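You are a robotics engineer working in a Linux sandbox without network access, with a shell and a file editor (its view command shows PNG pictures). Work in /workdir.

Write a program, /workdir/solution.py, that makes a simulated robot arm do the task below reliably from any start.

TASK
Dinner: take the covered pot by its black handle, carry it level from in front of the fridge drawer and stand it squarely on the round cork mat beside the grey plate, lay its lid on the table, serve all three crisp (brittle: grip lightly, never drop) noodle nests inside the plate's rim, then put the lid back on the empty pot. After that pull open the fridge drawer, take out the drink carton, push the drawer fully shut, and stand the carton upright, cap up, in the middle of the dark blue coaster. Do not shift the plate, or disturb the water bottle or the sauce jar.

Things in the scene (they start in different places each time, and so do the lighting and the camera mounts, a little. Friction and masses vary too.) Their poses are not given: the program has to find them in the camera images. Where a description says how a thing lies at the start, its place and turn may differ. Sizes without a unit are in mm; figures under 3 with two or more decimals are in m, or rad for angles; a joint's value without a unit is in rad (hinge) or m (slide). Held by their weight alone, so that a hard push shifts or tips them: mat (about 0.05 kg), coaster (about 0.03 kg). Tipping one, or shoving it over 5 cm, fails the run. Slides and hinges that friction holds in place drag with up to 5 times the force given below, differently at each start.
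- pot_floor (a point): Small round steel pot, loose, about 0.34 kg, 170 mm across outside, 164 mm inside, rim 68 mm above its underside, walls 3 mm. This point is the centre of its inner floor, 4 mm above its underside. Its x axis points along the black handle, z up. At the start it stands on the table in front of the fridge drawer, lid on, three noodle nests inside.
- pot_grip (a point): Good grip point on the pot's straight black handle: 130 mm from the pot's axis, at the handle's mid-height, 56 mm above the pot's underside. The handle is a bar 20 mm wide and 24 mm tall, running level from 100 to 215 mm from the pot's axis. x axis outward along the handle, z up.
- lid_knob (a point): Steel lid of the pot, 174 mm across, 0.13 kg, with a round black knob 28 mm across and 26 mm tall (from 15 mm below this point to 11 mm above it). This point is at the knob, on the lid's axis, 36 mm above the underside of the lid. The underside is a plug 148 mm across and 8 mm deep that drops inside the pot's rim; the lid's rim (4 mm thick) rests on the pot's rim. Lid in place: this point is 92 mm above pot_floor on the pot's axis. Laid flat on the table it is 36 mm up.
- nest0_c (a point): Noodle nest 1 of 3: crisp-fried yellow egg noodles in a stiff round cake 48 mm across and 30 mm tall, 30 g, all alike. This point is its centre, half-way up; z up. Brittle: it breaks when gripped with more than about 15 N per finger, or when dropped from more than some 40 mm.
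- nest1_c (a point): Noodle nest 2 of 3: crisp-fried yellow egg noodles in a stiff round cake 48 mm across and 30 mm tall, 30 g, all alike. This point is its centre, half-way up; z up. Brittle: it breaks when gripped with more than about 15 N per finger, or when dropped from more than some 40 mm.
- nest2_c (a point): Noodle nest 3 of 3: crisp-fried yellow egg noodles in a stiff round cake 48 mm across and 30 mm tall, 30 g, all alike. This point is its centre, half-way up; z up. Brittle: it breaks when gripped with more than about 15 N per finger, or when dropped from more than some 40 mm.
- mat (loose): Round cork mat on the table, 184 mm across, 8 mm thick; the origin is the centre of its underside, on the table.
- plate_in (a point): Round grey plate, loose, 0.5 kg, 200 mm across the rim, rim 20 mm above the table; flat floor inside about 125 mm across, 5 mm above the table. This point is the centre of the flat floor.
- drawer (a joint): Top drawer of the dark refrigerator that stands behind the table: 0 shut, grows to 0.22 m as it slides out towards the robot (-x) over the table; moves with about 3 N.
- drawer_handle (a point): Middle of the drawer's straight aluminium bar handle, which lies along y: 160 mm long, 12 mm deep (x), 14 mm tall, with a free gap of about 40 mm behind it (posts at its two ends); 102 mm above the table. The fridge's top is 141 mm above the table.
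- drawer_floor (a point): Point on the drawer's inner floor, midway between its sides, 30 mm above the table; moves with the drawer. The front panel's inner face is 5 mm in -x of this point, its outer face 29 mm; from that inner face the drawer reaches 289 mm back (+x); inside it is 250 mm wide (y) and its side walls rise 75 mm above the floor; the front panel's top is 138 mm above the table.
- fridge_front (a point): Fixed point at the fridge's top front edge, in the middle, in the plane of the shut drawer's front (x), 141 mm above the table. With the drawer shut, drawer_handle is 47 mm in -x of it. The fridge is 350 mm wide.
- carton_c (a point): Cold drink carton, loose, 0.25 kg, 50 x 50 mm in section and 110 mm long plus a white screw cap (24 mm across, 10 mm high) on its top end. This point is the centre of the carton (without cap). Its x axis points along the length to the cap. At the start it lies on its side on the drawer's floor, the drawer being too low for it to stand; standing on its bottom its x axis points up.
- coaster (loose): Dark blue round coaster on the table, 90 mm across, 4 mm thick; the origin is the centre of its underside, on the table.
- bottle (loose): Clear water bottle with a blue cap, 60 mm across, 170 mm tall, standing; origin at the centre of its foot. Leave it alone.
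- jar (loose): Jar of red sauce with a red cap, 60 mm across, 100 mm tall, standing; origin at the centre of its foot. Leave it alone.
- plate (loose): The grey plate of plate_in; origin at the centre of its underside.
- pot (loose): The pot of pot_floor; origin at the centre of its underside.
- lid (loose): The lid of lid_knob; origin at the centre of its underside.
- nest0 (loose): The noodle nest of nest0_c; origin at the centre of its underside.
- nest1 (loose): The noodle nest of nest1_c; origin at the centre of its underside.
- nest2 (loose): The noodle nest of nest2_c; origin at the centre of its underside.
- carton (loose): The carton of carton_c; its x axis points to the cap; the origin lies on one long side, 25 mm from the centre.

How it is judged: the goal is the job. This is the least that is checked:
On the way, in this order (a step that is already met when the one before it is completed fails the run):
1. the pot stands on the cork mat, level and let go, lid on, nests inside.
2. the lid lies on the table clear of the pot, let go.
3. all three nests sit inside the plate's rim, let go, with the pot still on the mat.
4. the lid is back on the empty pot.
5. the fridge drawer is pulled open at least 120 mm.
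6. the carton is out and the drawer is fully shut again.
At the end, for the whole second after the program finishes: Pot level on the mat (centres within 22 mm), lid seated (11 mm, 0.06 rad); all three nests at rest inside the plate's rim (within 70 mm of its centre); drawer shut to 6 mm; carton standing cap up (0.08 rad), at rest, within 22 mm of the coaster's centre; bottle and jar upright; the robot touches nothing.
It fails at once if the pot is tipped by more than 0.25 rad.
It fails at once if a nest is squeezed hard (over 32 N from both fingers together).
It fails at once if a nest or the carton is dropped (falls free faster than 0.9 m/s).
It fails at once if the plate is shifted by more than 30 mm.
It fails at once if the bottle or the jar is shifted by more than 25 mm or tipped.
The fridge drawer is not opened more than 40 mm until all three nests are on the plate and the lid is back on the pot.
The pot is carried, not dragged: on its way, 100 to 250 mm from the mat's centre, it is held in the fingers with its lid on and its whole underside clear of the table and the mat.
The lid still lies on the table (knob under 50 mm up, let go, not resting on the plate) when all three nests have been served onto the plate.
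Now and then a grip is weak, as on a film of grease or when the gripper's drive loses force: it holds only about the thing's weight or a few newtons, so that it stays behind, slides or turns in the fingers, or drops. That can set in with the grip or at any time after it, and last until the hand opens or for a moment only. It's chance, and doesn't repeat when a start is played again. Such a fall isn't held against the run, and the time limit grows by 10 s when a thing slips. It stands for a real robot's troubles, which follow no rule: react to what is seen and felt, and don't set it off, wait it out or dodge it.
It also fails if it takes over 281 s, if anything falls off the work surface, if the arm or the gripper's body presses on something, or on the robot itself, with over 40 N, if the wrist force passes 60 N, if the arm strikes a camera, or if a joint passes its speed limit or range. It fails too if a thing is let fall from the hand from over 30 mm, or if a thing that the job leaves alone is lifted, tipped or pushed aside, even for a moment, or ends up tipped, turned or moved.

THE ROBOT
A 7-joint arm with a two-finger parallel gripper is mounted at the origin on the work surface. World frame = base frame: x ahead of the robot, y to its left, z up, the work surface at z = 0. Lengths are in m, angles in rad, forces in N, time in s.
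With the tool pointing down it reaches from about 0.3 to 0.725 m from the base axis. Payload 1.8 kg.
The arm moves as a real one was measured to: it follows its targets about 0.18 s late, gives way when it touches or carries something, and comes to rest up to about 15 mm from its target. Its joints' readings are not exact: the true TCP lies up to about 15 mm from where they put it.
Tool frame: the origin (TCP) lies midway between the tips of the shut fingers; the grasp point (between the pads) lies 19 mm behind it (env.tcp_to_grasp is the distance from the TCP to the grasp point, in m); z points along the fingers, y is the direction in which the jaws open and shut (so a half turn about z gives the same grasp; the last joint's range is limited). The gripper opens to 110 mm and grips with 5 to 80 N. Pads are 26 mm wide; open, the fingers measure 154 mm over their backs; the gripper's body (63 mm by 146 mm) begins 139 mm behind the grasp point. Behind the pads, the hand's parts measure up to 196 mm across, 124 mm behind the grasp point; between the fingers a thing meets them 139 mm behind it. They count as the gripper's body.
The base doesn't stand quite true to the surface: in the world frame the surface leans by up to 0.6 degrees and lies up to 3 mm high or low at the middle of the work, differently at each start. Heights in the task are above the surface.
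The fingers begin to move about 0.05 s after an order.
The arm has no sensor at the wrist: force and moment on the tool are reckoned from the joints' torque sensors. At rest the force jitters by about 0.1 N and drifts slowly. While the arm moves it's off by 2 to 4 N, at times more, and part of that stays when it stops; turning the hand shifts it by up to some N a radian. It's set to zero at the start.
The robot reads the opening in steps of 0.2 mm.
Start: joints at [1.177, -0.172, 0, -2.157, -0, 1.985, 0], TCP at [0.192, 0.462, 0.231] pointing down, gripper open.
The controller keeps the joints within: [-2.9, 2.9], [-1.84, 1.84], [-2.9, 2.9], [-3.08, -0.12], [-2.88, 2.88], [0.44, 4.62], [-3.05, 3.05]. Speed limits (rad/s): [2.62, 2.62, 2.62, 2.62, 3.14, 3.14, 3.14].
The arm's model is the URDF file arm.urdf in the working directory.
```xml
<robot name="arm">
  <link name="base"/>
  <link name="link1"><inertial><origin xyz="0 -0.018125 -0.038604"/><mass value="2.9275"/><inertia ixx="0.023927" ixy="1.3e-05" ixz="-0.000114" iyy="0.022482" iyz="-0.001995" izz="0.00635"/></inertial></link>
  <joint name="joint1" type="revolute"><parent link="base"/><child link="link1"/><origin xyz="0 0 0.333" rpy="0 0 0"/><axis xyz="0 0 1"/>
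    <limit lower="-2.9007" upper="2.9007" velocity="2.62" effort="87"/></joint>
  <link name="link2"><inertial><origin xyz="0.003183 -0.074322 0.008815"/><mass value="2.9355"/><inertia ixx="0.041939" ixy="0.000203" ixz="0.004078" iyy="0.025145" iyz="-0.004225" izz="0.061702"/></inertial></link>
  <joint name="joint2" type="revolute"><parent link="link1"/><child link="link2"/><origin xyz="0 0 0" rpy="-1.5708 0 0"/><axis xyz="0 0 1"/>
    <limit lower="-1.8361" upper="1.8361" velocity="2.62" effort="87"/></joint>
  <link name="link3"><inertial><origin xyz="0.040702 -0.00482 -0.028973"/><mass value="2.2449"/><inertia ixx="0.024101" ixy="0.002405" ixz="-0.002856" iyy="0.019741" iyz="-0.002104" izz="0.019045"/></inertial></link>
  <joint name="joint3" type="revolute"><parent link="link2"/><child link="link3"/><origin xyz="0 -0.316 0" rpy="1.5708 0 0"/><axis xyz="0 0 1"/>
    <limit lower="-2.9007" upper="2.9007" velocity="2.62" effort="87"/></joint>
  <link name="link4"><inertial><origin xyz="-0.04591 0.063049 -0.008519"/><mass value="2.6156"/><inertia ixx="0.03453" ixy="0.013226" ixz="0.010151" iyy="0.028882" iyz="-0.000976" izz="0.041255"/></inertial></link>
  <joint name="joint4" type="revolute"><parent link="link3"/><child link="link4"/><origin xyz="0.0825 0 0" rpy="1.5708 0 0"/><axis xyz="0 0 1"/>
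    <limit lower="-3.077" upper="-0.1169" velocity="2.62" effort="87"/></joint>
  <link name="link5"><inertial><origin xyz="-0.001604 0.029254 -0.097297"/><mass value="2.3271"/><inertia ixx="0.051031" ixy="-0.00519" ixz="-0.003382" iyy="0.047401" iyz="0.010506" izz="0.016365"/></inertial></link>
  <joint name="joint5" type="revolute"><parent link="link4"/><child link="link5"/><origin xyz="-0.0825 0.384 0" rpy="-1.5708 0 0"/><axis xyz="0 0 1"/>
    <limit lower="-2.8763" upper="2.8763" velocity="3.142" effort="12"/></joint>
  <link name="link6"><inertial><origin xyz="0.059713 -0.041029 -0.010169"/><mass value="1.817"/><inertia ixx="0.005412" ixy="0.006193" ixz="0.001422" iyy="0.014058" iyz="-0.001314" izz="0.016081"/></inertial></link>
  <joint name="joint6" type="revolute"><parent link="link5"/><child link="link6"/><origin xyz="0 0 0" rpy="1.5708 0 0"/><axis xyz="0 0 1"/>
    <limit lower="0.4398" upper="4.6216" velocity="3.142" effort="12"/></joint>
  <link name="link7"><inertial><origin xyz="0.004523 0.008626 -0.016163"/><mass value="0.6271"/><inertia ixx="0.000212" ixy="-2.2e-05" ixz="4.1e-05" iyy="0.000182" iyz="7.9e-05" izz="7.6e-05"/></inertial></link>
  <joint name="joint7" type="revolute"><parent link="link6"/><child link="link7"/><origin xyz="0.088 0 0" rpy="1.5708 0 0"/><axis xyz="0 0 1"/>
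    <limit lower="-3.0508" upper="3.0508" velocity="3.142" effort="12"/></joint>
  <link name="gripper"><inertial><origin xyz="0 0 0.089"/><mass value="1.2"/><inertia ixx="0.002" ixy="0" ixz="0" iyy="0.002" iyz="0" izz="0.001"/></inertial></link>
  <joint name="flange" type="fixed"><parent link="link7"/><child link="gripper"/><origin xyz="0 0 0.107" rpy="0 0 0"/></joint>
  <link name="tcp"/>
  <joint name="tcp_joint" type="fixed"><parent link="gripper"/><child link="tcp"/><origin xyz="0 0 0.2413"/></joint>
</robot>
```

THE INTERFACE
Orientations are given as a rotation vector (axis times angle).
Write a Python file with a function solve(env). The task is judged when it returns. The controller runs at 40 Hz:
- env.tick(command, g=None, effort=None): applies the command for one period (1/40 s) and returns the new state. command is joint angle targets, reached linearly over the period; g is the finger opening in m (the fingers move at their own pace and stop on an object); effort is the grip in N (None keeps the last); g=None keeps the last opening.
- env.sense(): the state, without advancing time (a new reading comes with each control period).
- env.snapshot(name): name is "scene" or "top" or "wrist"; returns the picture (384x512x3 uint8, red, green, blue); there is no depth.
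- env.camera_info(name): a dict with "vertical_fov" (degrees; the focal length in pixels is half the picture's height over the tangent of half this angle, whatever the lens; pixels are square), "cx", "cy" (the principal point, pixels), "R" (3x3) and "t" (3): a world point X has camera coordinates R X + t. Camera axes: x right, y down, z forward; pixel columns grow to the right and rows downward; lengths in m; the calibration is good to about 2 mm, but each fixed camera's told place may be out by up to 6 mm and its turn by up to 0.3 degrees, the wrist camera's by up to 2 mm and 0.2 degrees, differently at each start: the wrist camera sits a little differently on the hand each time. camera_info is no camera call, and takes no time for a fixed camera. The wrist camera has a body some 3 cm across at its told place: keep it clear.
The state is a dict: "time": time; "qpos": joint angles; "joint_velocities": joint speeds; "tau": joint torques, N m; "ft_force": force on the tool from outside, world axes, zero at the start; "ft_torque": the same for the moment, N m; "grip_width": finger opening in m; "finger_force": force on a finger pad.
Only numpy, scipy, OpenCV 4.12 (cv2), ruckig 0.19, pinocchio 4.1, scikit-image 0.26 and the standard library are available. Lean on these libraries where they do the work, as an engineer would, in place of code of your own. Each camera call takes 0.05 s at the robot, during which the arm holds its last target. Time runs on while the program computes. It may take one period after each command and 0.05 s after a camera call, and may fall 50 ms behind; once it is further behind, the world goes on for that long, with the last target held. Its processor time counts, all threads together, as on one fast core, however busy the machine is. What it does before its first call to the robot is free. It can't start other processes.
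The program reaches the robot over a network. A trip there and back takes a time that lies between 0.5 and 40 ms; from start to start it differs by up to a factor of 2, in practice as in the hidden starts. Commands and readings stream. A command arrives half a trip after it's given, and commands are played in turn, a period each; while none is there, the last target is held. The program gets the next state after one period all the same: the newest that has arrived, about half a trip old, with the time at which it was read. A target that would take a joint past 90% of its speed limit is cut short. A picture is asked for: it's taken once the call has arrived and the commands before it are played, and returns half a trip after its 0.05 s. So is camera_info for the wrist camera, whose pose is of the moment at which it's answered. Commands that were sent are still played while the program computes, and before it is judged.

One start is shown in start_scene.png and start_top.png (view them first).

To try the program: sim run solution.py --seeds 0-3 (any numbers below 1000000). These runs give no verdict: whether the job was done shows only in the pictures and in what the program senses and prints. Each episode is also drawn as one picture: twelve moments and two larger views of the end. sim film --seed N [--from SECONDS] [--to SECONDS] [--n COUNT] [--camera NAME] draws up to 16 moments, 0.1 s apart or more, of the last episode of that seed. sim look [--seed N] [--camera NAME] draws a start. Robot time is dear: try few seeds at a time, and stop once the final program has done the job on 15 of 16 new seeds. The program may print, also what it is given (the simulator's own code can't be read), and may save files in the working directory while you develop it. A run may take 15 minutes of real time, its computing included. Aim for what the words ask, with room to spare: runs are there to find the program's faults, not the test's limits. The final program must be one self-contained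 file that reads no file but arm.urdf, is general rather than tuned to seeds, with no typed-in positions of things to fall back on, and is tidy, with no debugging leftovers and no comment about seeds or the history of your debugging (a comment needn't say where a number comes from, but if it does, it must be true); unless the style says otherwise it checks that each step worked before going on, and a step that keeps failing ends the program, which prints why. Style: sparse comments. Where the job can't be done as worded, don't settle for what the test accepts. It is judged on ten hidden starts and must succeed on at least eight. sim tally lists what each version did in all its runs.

View /workdir/start_scene.png

View /workdir/start_top.png

```bash
cd /workdir; ls -la; sim --help; nproc; python3 -V; cat arm.urdf | head -5
```

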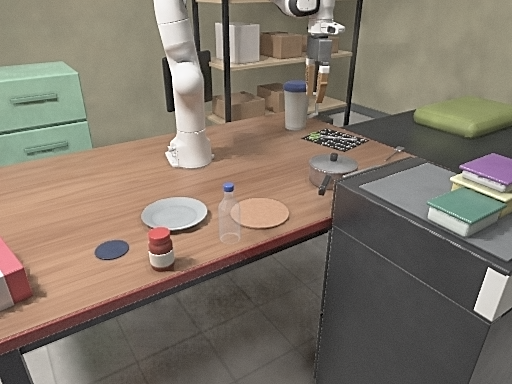

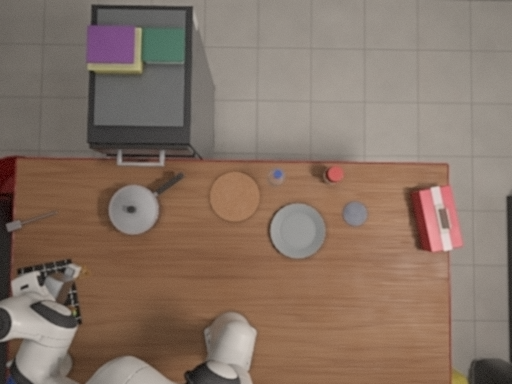

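```text
total 548
drwxr-xr-x  3 agent agent   4096 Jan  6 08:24 .
drwxr-xr-x 23 root  root    4096 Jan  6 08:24 ..
-rw-r--r--  1 agent agent   3548 Jan  1  1970 arm.urdf
drwxr-xr-x  2 agent agent   4096 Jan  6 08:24 pics
-rw-r--r--  1 agent agent 292634 Jan  1  1970 start_scene.png
-rw-r--r--  1 agent agent 247101 Jan  1  1970 start_top.png
usage: sim [-h] {run,look,film,tally} ...

positional arguments:
  {run,look,film,tally}

options:
  -h, --help            show this help message and exit
4
Python 3.13.15
<robot name="arm">
  <link name="base"/>
  <link name="link1"><inertial><origin xyz="0 -0.018125 -0.038604"/><mass value="2.9275"/><inertia ixx="0.023927" ixy="1.3e-05" ixz="-0.000114" iyy="0.022482" iyz="-0.001995" izz="0.00635"/></inertial></link>
  <joint name="joint1" type="revolute"><parent link="base"/><child link="link1"/><origin xyz="0 0 0.333" rpy="0 0 0"/><axis xyz="0 0 1"/>
    <limit lower="-2.9007" upper="2.9007" velocity="2.62" effort="87"/></joint>
```

```bash
cd /workdir; for c in run look film tally; do sim $c --help; done; ls pics; for s in 0 1 2; do sim look --seed $s; done; ls pics
```

```text
usage: sim run [-h] [--seeds SEEDS] [--film] program

positional arguments:
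  program

options:
  -h, --help     show this help message and exit
  --seeds SEEDS
  --film
usage: sim look [-h] [--seed SEED] [--camera CAMERA]

options:
  -h, --help       show this help message and exit
  --seed SEED
  --camera CAMERA
usage: sim film [-h] [--seed SEED] [--from START] [--to STOP] [--n N]
                [--camera CAMERA]

options:
  -h, --help       show this help message and exit
  --seed SEED
  --from START
  --to STOP
  --n N
  --camera CAMERA
usage: sim tally [-h] [program]

positional arguments:
  program

options:
  -h, --help  show this help message and exit
picture: /workdir/pics/look_1.png
picture: /workdir/pics/look_2.png
picture: /workdir/pics/look_3.png
look_1.png
look_2.png
look_3.png
```

View /workdir/pics/look_1.png

View /workdir/pics/look_2.png

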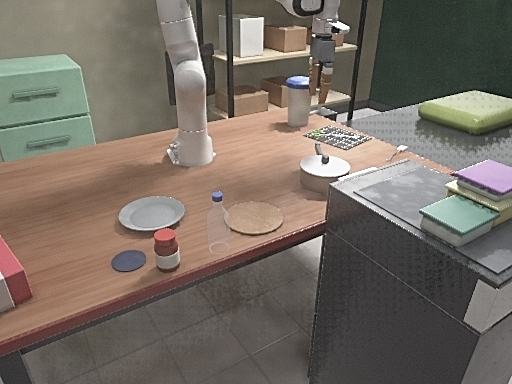

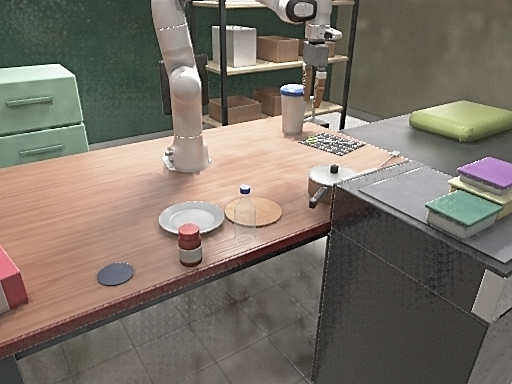

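```bash
cd /workdir; for s in $(seq 0 15); do sim look --seed $s --camera top; done | tail -1; ls pics; python3 -c "
import cv2,numpy as np
ims=[cv2.imread(f'pics/look_{i}.png') for i in range(4,20)]
print(ims[0].shape)
for k in range(2):
  a=[im[60:384] for im in ims[8*k:8*k+8]]+[ims[0][60:]*0]
  cv2.imwrite(f'm{k}.png',np.vstack([np.hstack(a[3*r:3*r+3]) for r in range(3)]))
"; sim look --seed 0 --camera wrist
```

```text
picture: /workdir/pics/look_19.png
look_1.png
look_10.png
look_11.png
look_12.png
look_13.png
look_14.png
look_15.png
look_16.png
look_17.png
look_18.png
look_19.png
look_2.png
look_3.png
look_4.png
look_5.png
look_6.png
look_7.png
look_8.png
look_9.png
(384, 512, 3)
picture: /workdir/pics/look_20.png
```

View /workdir/m0.png

View /workdir/m1.png

View /workdir/pics/look_20.png

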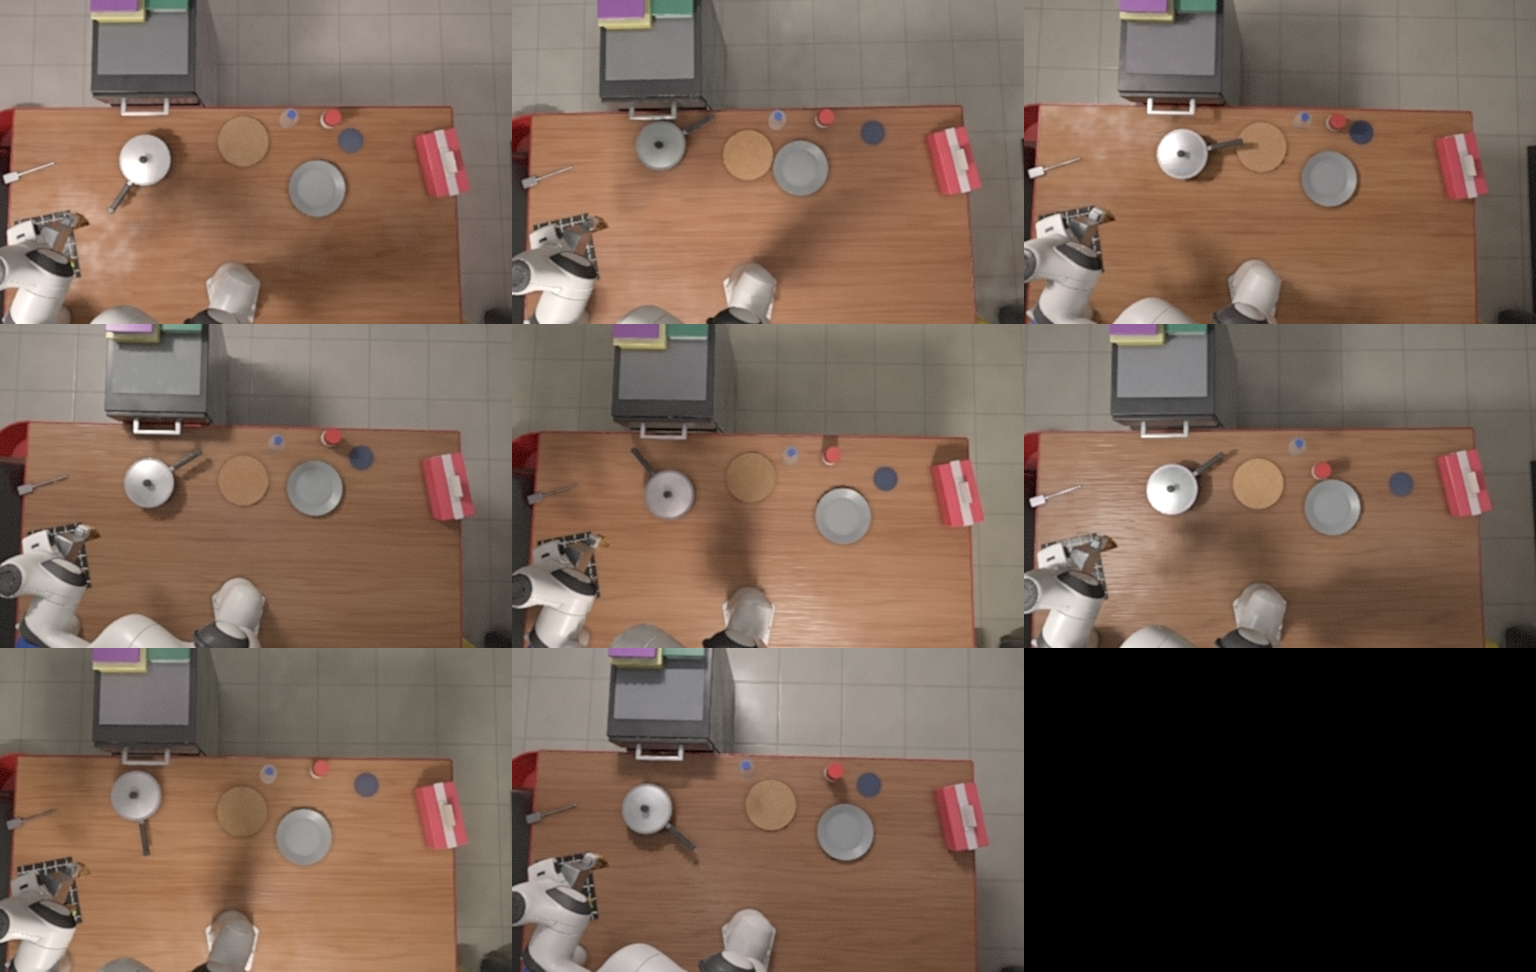

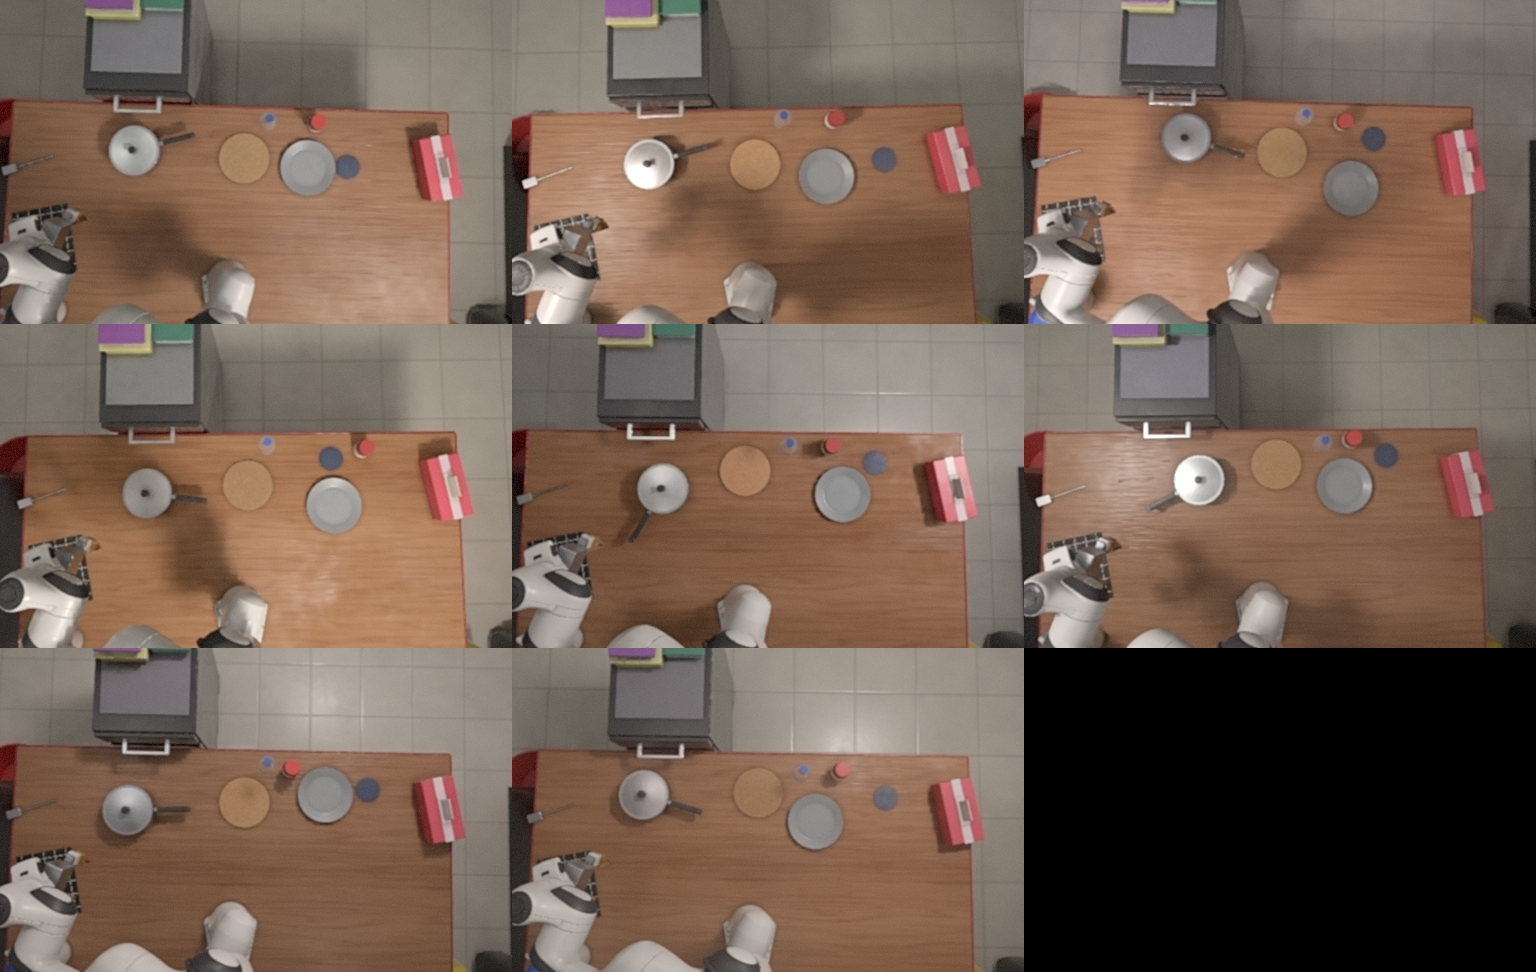

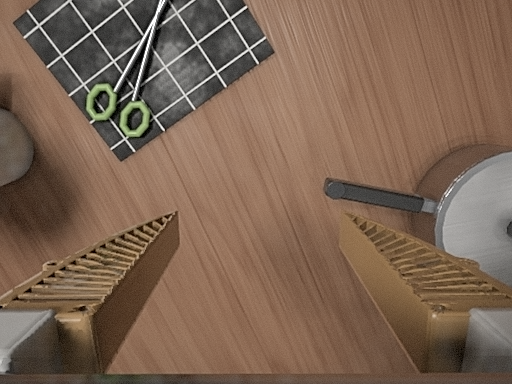

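```bash
mkdir -p /workdir/dev /workdir/log; cd /workdir; cat > dev/probe.py <<'E'
import numpy as np, pinocchio as pin, cv2, pickle, time
from scipy.spatial.transform import Rotation as Rot
M=pin.buildModelFromUrdf('arm.urdf'); D=M.createData(); F=M.getFrameId('tcp')
def fk(q):
    pin.framesForwardKinematics(M,D,np.array(q)); T=D.oMf[F]; return T.translation.copy(),T.rotation.copy()
def ik(p,R,q):
    q=q.copy()
    for i in range(50):
        a,B=fk(q); e=np.r_[p-a,pin.log3(R@B.T)]
        J=pin.computeFrameJacobian(M,D,q,F,pin.LOCAL_WORLD_ALIGNED)
        Ji=np.linalg.pinv(J); n=np.zeros(7); n[2]=-q[2]*.3
        q+=Ji@e+(np.eye(7)-Ji@J)@n
        if np.abs(e).max()<1e-6 and i>2:break
    return q
def down(y): return Rot.from_euler('z',y).as_matrix()@np.diag([1,-1,-1.])
def solve(env):
    L=[];S=[]
    s=env.sense(); print(s, env.tcp_to_grasp, [a for a in dir(env) if a[0]!='_'])
    q=np.array(s['qpos']); print(fk(q))
    def snap(n):
        im=env.snapshot(n); ci=env.camera_info(n); s=env.sense(); S.append((n,im,ci,s)); 
        if n=='wrist':
            p,R=fk(s['qpos']); Rc=np.array(ci['R']); c=-Rc.T@np.array(ci['t'])
            print('cam in tool',(R.T@(c-p)).round(5),Rot.from_matrix(R.T@Rc.T).as_rotvec().round(4),'p',p.round(4),'F',np.round(s['ft_force'],2),s['time'])
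    for n in ['top','scene','wrist']: snap(n); print(n,S[-1][2])
    def go(p,y,T,g=None):
        nonlocal q
        q1=ik(np.array(p),down(y),q); q0=q.copy(); N=int(T*40)
        for i in range(1,N+41):
            u=min(i/N,1); u=u**3*(10-15*u+6*u*u); q=q0+(q1-q0)*u
            L.append((q.copy(),env.tick(q,g)))
        print('target',p)
    for p,y,g in [((.35,.3,.25),0,None),((.48,.3,.25),0,None),((.45,.3,.15),0,0.05),((.45,0,.25),0,0.0),((.45,-.05,.1),0,.11),((.4,-.25,.25),0,None),((.4,-.25,.25),1.2,None),((.4,-.25,.25),-1.2,None),((.35,0,.35),0,None)]:
        go(p,y,2.2,g); snap('wrist'); snap('top'); snap('scene')
    pickle.dump((L,S),open('log/probe.pkl','wb'))
E
sim run dev/probe.py --seeds 1
```

```text
seed 1: ran (31.9 s, 0.06 s of it while the program computed)
  peaks (forces smoothed over 0.04 s; joint_speed as a share of its limit): {'wrist_N': 0.95, 'joint_speed': 0.59}
  printed:
    {'time': 0.0, 'qpos': array([ 1.17700155e+00, -1.72826446e-01, -6.98269896e-05, -2.15585136e+00,
            2.45235497e-06,  1.98505199e+00, -3.74158363e-06]), 'joint_velocities': array([-0.00238627, -0.00039708,  0.00273016,  0.00186521,  0.00155984,
            0.00190489,  0.00116607]), 'tau': array([ -0.20492465, -26.57741902,  -0.41959318,  24.88265193,
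             0.72906027,   2.57879763,   0.13156886]), 'ft_force': array([0., 0., 0.]), 'ft_torque': array([ 0.00368184, -0.00842389,  0.00249229]), 'finger_force': 0.0, 'grip_width': 0.11052600000000001} 0.0189 ['IKError', 'camera_info', 'sense', 'snapshot', 'tcp_to_grasp', 'tick']
    (array([0.19207357, 0.46220056, 0.23209738]), array([[ 3.83754543e-01,  9.23434825e-01,  7.58063312e-04],
           [ 9.23432911e-01, -3.83755291e-01,  1.88012073e-03],
           [ 2.02707977e-03, -2.14842617e-05, -9.99997945e-01]]))
    top {'vertical_fov': 49.1115012516486, 'cx': 252.69018336957325, 'cy': 194.53171994589903, 'R': array([[-0.02014979, -0.99979338, -0.00267955],
           [-0.99645901,  0.02030127, -0.08159231],
           [ 0.08162985,  0.00102599, -0.99666219]]), 't': array([-0.04374806,  0.52365245,  1.51076444])}
    scene {'vertical_fov': 51.070576844334, 'cx': 249.6771665490739, 'cy': 194.73151304874511, 'R': array([[ 0.55010544,  0.83508708,  0.00368517],
           [ 0.37931319, -0.2459326 , -0.8919858 ],
           [-0.74397951,  0.49208407, -0.4520484 ]]), 't': array([-0.24041254, -0.11997628,  1.62674514])}
    cam in tool [ 0.07654 -0.00091 -0.22251] [-0.1811 -0.1821  1.5627] p [0.1921 0.4622 0.2321] F [-0.04  0.01  0.12] 0.1667
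    wrist {'vertical_fov': 59.12154829660147, 'cx': 257.1528811126994, 'cy': 192.09731578399868, 'R': array([[ 9.23567032e-01, -3.83436430e-01, -6.64741903e-04],
           [-3.73263454e-01, -8.99457816e-01,  2.27266430e-01],
           [-8.77401361e-02, -2.09647659e-01, -9.73832392e-01]]), 't': array([0.00100394, 0.45817432, 0.57390875])}
    target (0.35, 0.3, 0.25)
    cam in tool [ 0.07655 -0.0009  -0.2225 ] [-0.1811 -0.1821  1.5627] p [0.3568 0.3071 0.2504] F [-4.57  3.24 -0.94] 3.425
    target (0.48, 0.3, 0.25)
    cam in tool [ 0.07654 -0.00091 -0.22251] [-0.1811 -0.1821  1.5627] p [0.4768 0.3011 0.2494] F [-5.42  0.75  0.58] 6.8083
    target (0.45, 0.3, 0.15)
    cam in tool [ 0.07655 -0.0009  -0.2225 ] [-0.1811 -0.1821  1.5627] p [0.4526 0.2991 0.1537] F [-2.96  0.31  1.11] 10.1833
    target (0.45, 0, 0.25)
    cam in tool [ 0.07654 -0.0009  -0.22251] [-0.1811 -0.1821  1.5627] p [0.4595 0.0037 0.2509] F [-4.02  2.12  2.19] 13.5583
    target (0.45, -0.05, 0.1)
    cam in tool [ 0.07655 -0.0009  -0.22251] [-0.1811 -0.1821  1.5628] p [ 0.4515 -0.0464  0.1052] F [-5.89  1.01 -0.  ] 16.925
    target (0.4, -0.25, 0.25)
    cam in tool [ 0.07654 -0.0009  -0.22251] [-0.1811 -0.1821  1.5627] p [ 0.4047 -0.248   0.2457] F [-2.11  0.05 -0.63] 20.3083
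    target (0.4, -0.25, 0.25)
    cam in tool [ 0.07655 -0.00091 -0.22251] [-0.1811 -0.1821  1.5627] p [ 0.4043 -0.2474  0.2455] F [0.92 2.66 1.08] 23.6833
    target (0.4, -0.25, 0.25)
    cam in tool [ 0.07655 -0.0009  -0.2225 ] [-0.1811 -0.182   1.5627] p [ 0.4018 -0.2514  0.2456] F [-4.29  3.72 -1.14] 27.0583
    target (0.35, 0, 0.35)
    cam in tool [ 0.07654 -0.00091 -0.2225 ] [-0.1811 -0.182   1.5627] p [ 0.3586 -0.0048  0.3529] F [-3.03  0.24  0.49] 30.425
seed 1 drawn, picture: /workdir/pics/film_1_1.png
1 run
```

```bash
cd /workdir; python3 -c "
import pickle,cv2,numpy as np
L,S=pickle.load(open('log/probe.pkl','rb'))
w=[s[1][...,::-1] for s in S if s[0]=='wrist'][1:]
cv2.imwrite('m0.png',np.vstack([np.hstack(w[3*r:3*r+3]) for r in range(3)]))
import matplotlib; matplotlib.use('Agg'); import matplotlib.pyplot as plt
f,a=plt.subplots(4,1,figsize=(16,14))
t=[l[1]['time'] for l in L]; c=np.array([l[0] for l in L]); q=np.array([l[1]['qpos'] for l in L])
a[0].plot(t,q-c); a[0].set_ylim(-.05,.05); a[0].legend(range(1,8)); a[0].grid()
a[1].plot(t,[l[1]['ft_force'] for l in L]); a[2].plot(t,[l[1]['ft_torque'] for l in L]);a[3].plot(t,[l[1]['grip_width'] for l in L]);a[3].plot(t,[l[1]['finger_force']/500 for l in L])
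plt.tight_layout();plt.savefig('m1.png')
"
```

View /workdir/m0.png

View /workdir/pics/film_1_1.png

```text
Traceback (most recent call last):
  File "<string>", line 6, in <module>
    import matplotlib; matplotlib.use('Agg'); import matplotlib.pyplot as plt
    ^^^^^^^^^^^^^^^^^
ModuleNotFoundError: No module named 'matplotlib'
```

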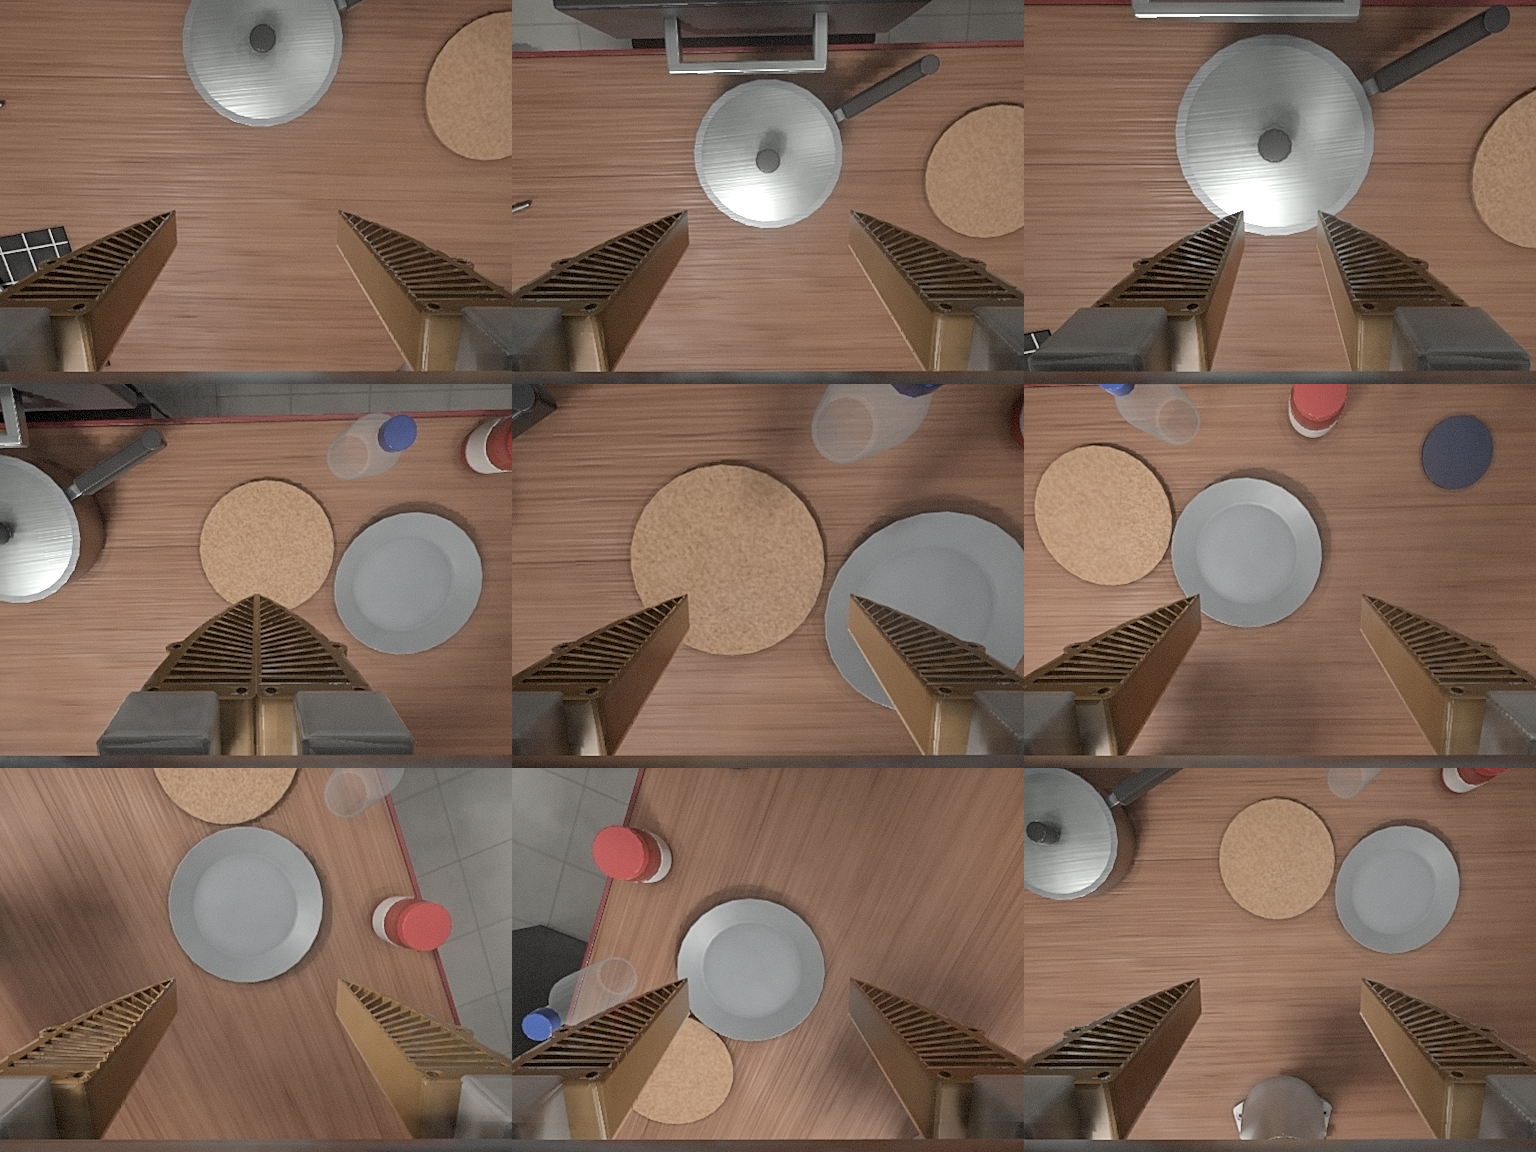

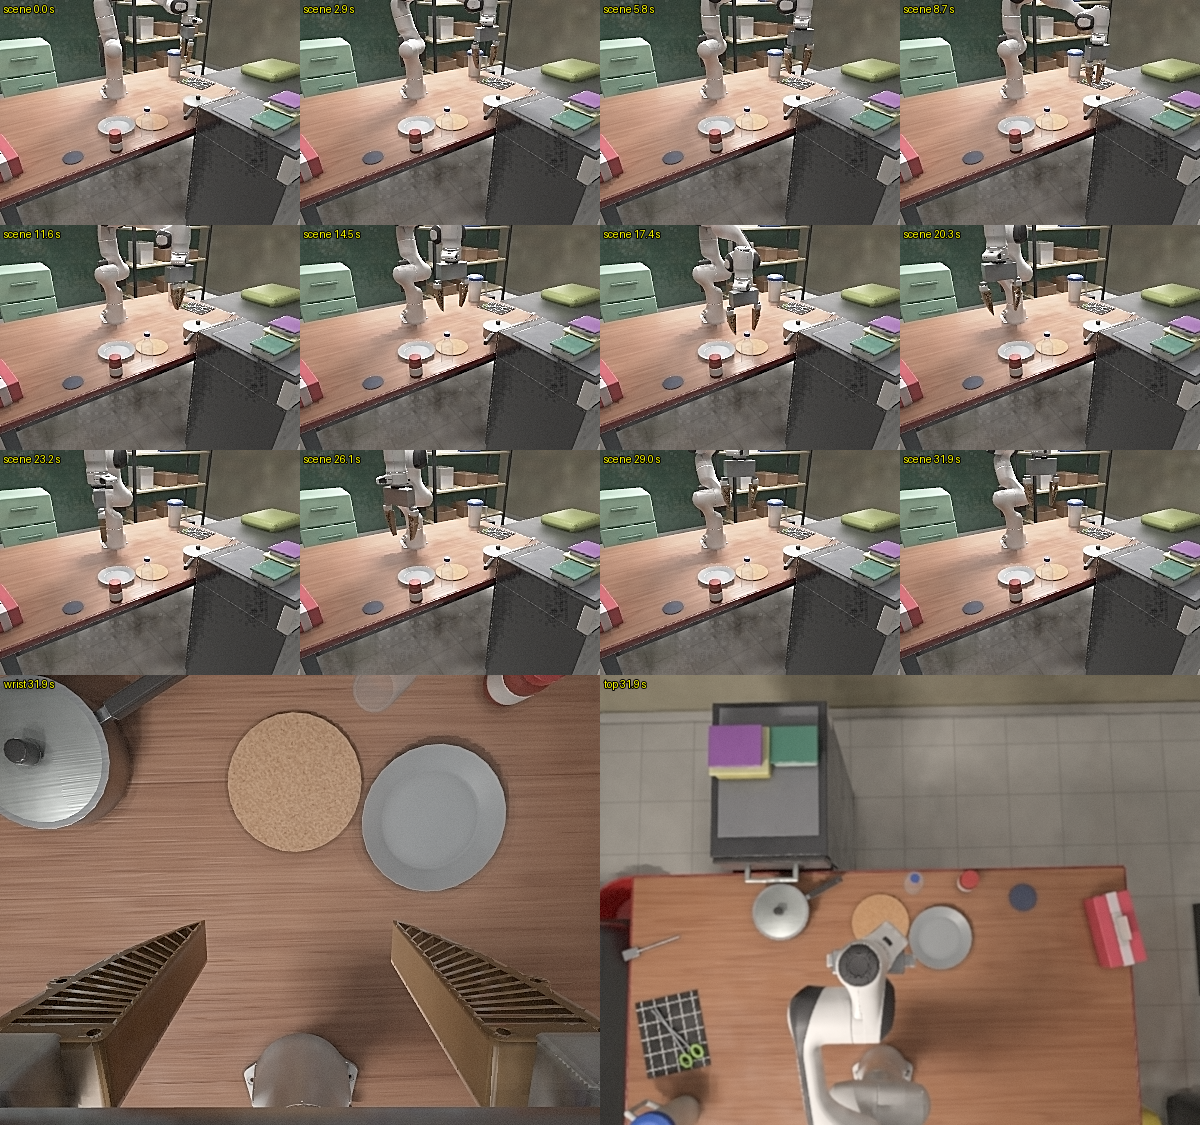

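```bash
cd /workdir; cat > dev/plot.py <<'E'
import cv2,numpy as np
COL=[(0,0,255),(0,160,0),(255,0,0),(0,160,200),(200,0,200),(200,160,0),(0,0,0)]
def plot(t,panels,out,W=1500,H=260):
    ims=[];t=np.array(t)
    for name,y,*lim in panels:
        y=np.array(y,float).reshape(len(t),-1); lo,hi=lim[0] if lim else (np.nanmin(y),np.nanmax(y)+1e-9)
        im=np.full((H,W,3),255,np.uint8); X=50+(t-t[0])/(t[-1]-t[0])*(W-60)
        for v in np.linspace(lo,hi,9):
            yy=int(H-15-(v-lo)/(hi-lo)*(H-25)); cv2.line(im,(50,yy),(W,yy),(225,)*3); cv2.putText(im,'%.3g'%v,(0,yy+4),0,.38,(0,0,0))
        st=max(1,int((t[-1]-t[0])/25))
        for v in range(int(t[0])+1,int(t[-1])+1,st):
            xx=int(50+(v-t[0])/(t[-1]-t[0])*(W-60)); cv2.line(im,(xx,0),(xx,H),(225,)*3); cv2.putText(im,str(v),(xx,H-2),0,.38,(0,0,0))
        for k in range(y.shape[1]):
            cv2.polylines(im,[np.c_[X,np.clip(H-15-(y[:,k]-lo)/(hi-lo)*(H-25),0,H)].astype(np.int32)],False,COL[k%7],1,cv2.LINE_AA)
        cv2.putText(im,name,(60,14),0,.5,(0,0,0)); ims.append(im)
    cv2.imwrite(out,np.vstack(ims))
E
python3 -c "
import sys;sys.path.insert(0,'dev')
import pickle,cv2,numpy as np
from plot import plot
from probe import *
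L,S=pickle.load(open('log/probe.pkl','rb'))
t=[l[1]['time'] for l in L]; c=np.array([l[0] for l in L]); q=np.array([l[1]['qpos'] for l in L])
plot(t,[('q-c',q-c,(-.04,.04)),('F',[l[1]['ft_force'] for l in L]),('T',[l[1]['ft_torque'] for l in L]),('g',[l[1]['grip_width'] for l in L]),('dp',[fk(a)[0]-fk(b)[0] for a,b in zip(q,c)],(-.02,.02))],'m1.png')
for i in range(127,len(L),128): print((q-c)[i].round(4))
cv2.imwrite('m0.png',np.vstack([np.hstack([cv2.resize(S[i][1][...,::-1],None,fx=1.5,fy=1.5) for i in r]) for r in ((0,6),(12,21))]))
"
```

View /workdir/m1.png

View /workdir/m0.png

```text
[ 0.0046  0.0271 -0.0067  0.0266  0.0059  0.0033 -0.0187]
[ 0.004  -0.0216  0.001  -0.0312 -0.001   0.0245  0.0294]
[ 0.0067  0.0066 -0.0105  0.0199 -0.0004 -0.0201 -0.0003]
[ 0.0146  0.0253 -0.0114  0.0254  0.0059  0.0036  0.0273]
[ 0.0152 -0.0031 -0.0095  0.0133  0.004  -0.02    0.0282]
[ 0.0159  0.0011 -0.011  -0.0123  0.0049  0.0232  0.0283]
[ 0.0159  0.0011 -0.0103 -0.0123  0.0049  0.0214  0.0287]
[ 0.0157  0.0011 -0.0144 -0.0123 -0.0047  0.0214 -0.0141]
[-0.011   0.0263  0.0117  0.0252 -0.0129  0.0027  0.0262]
```

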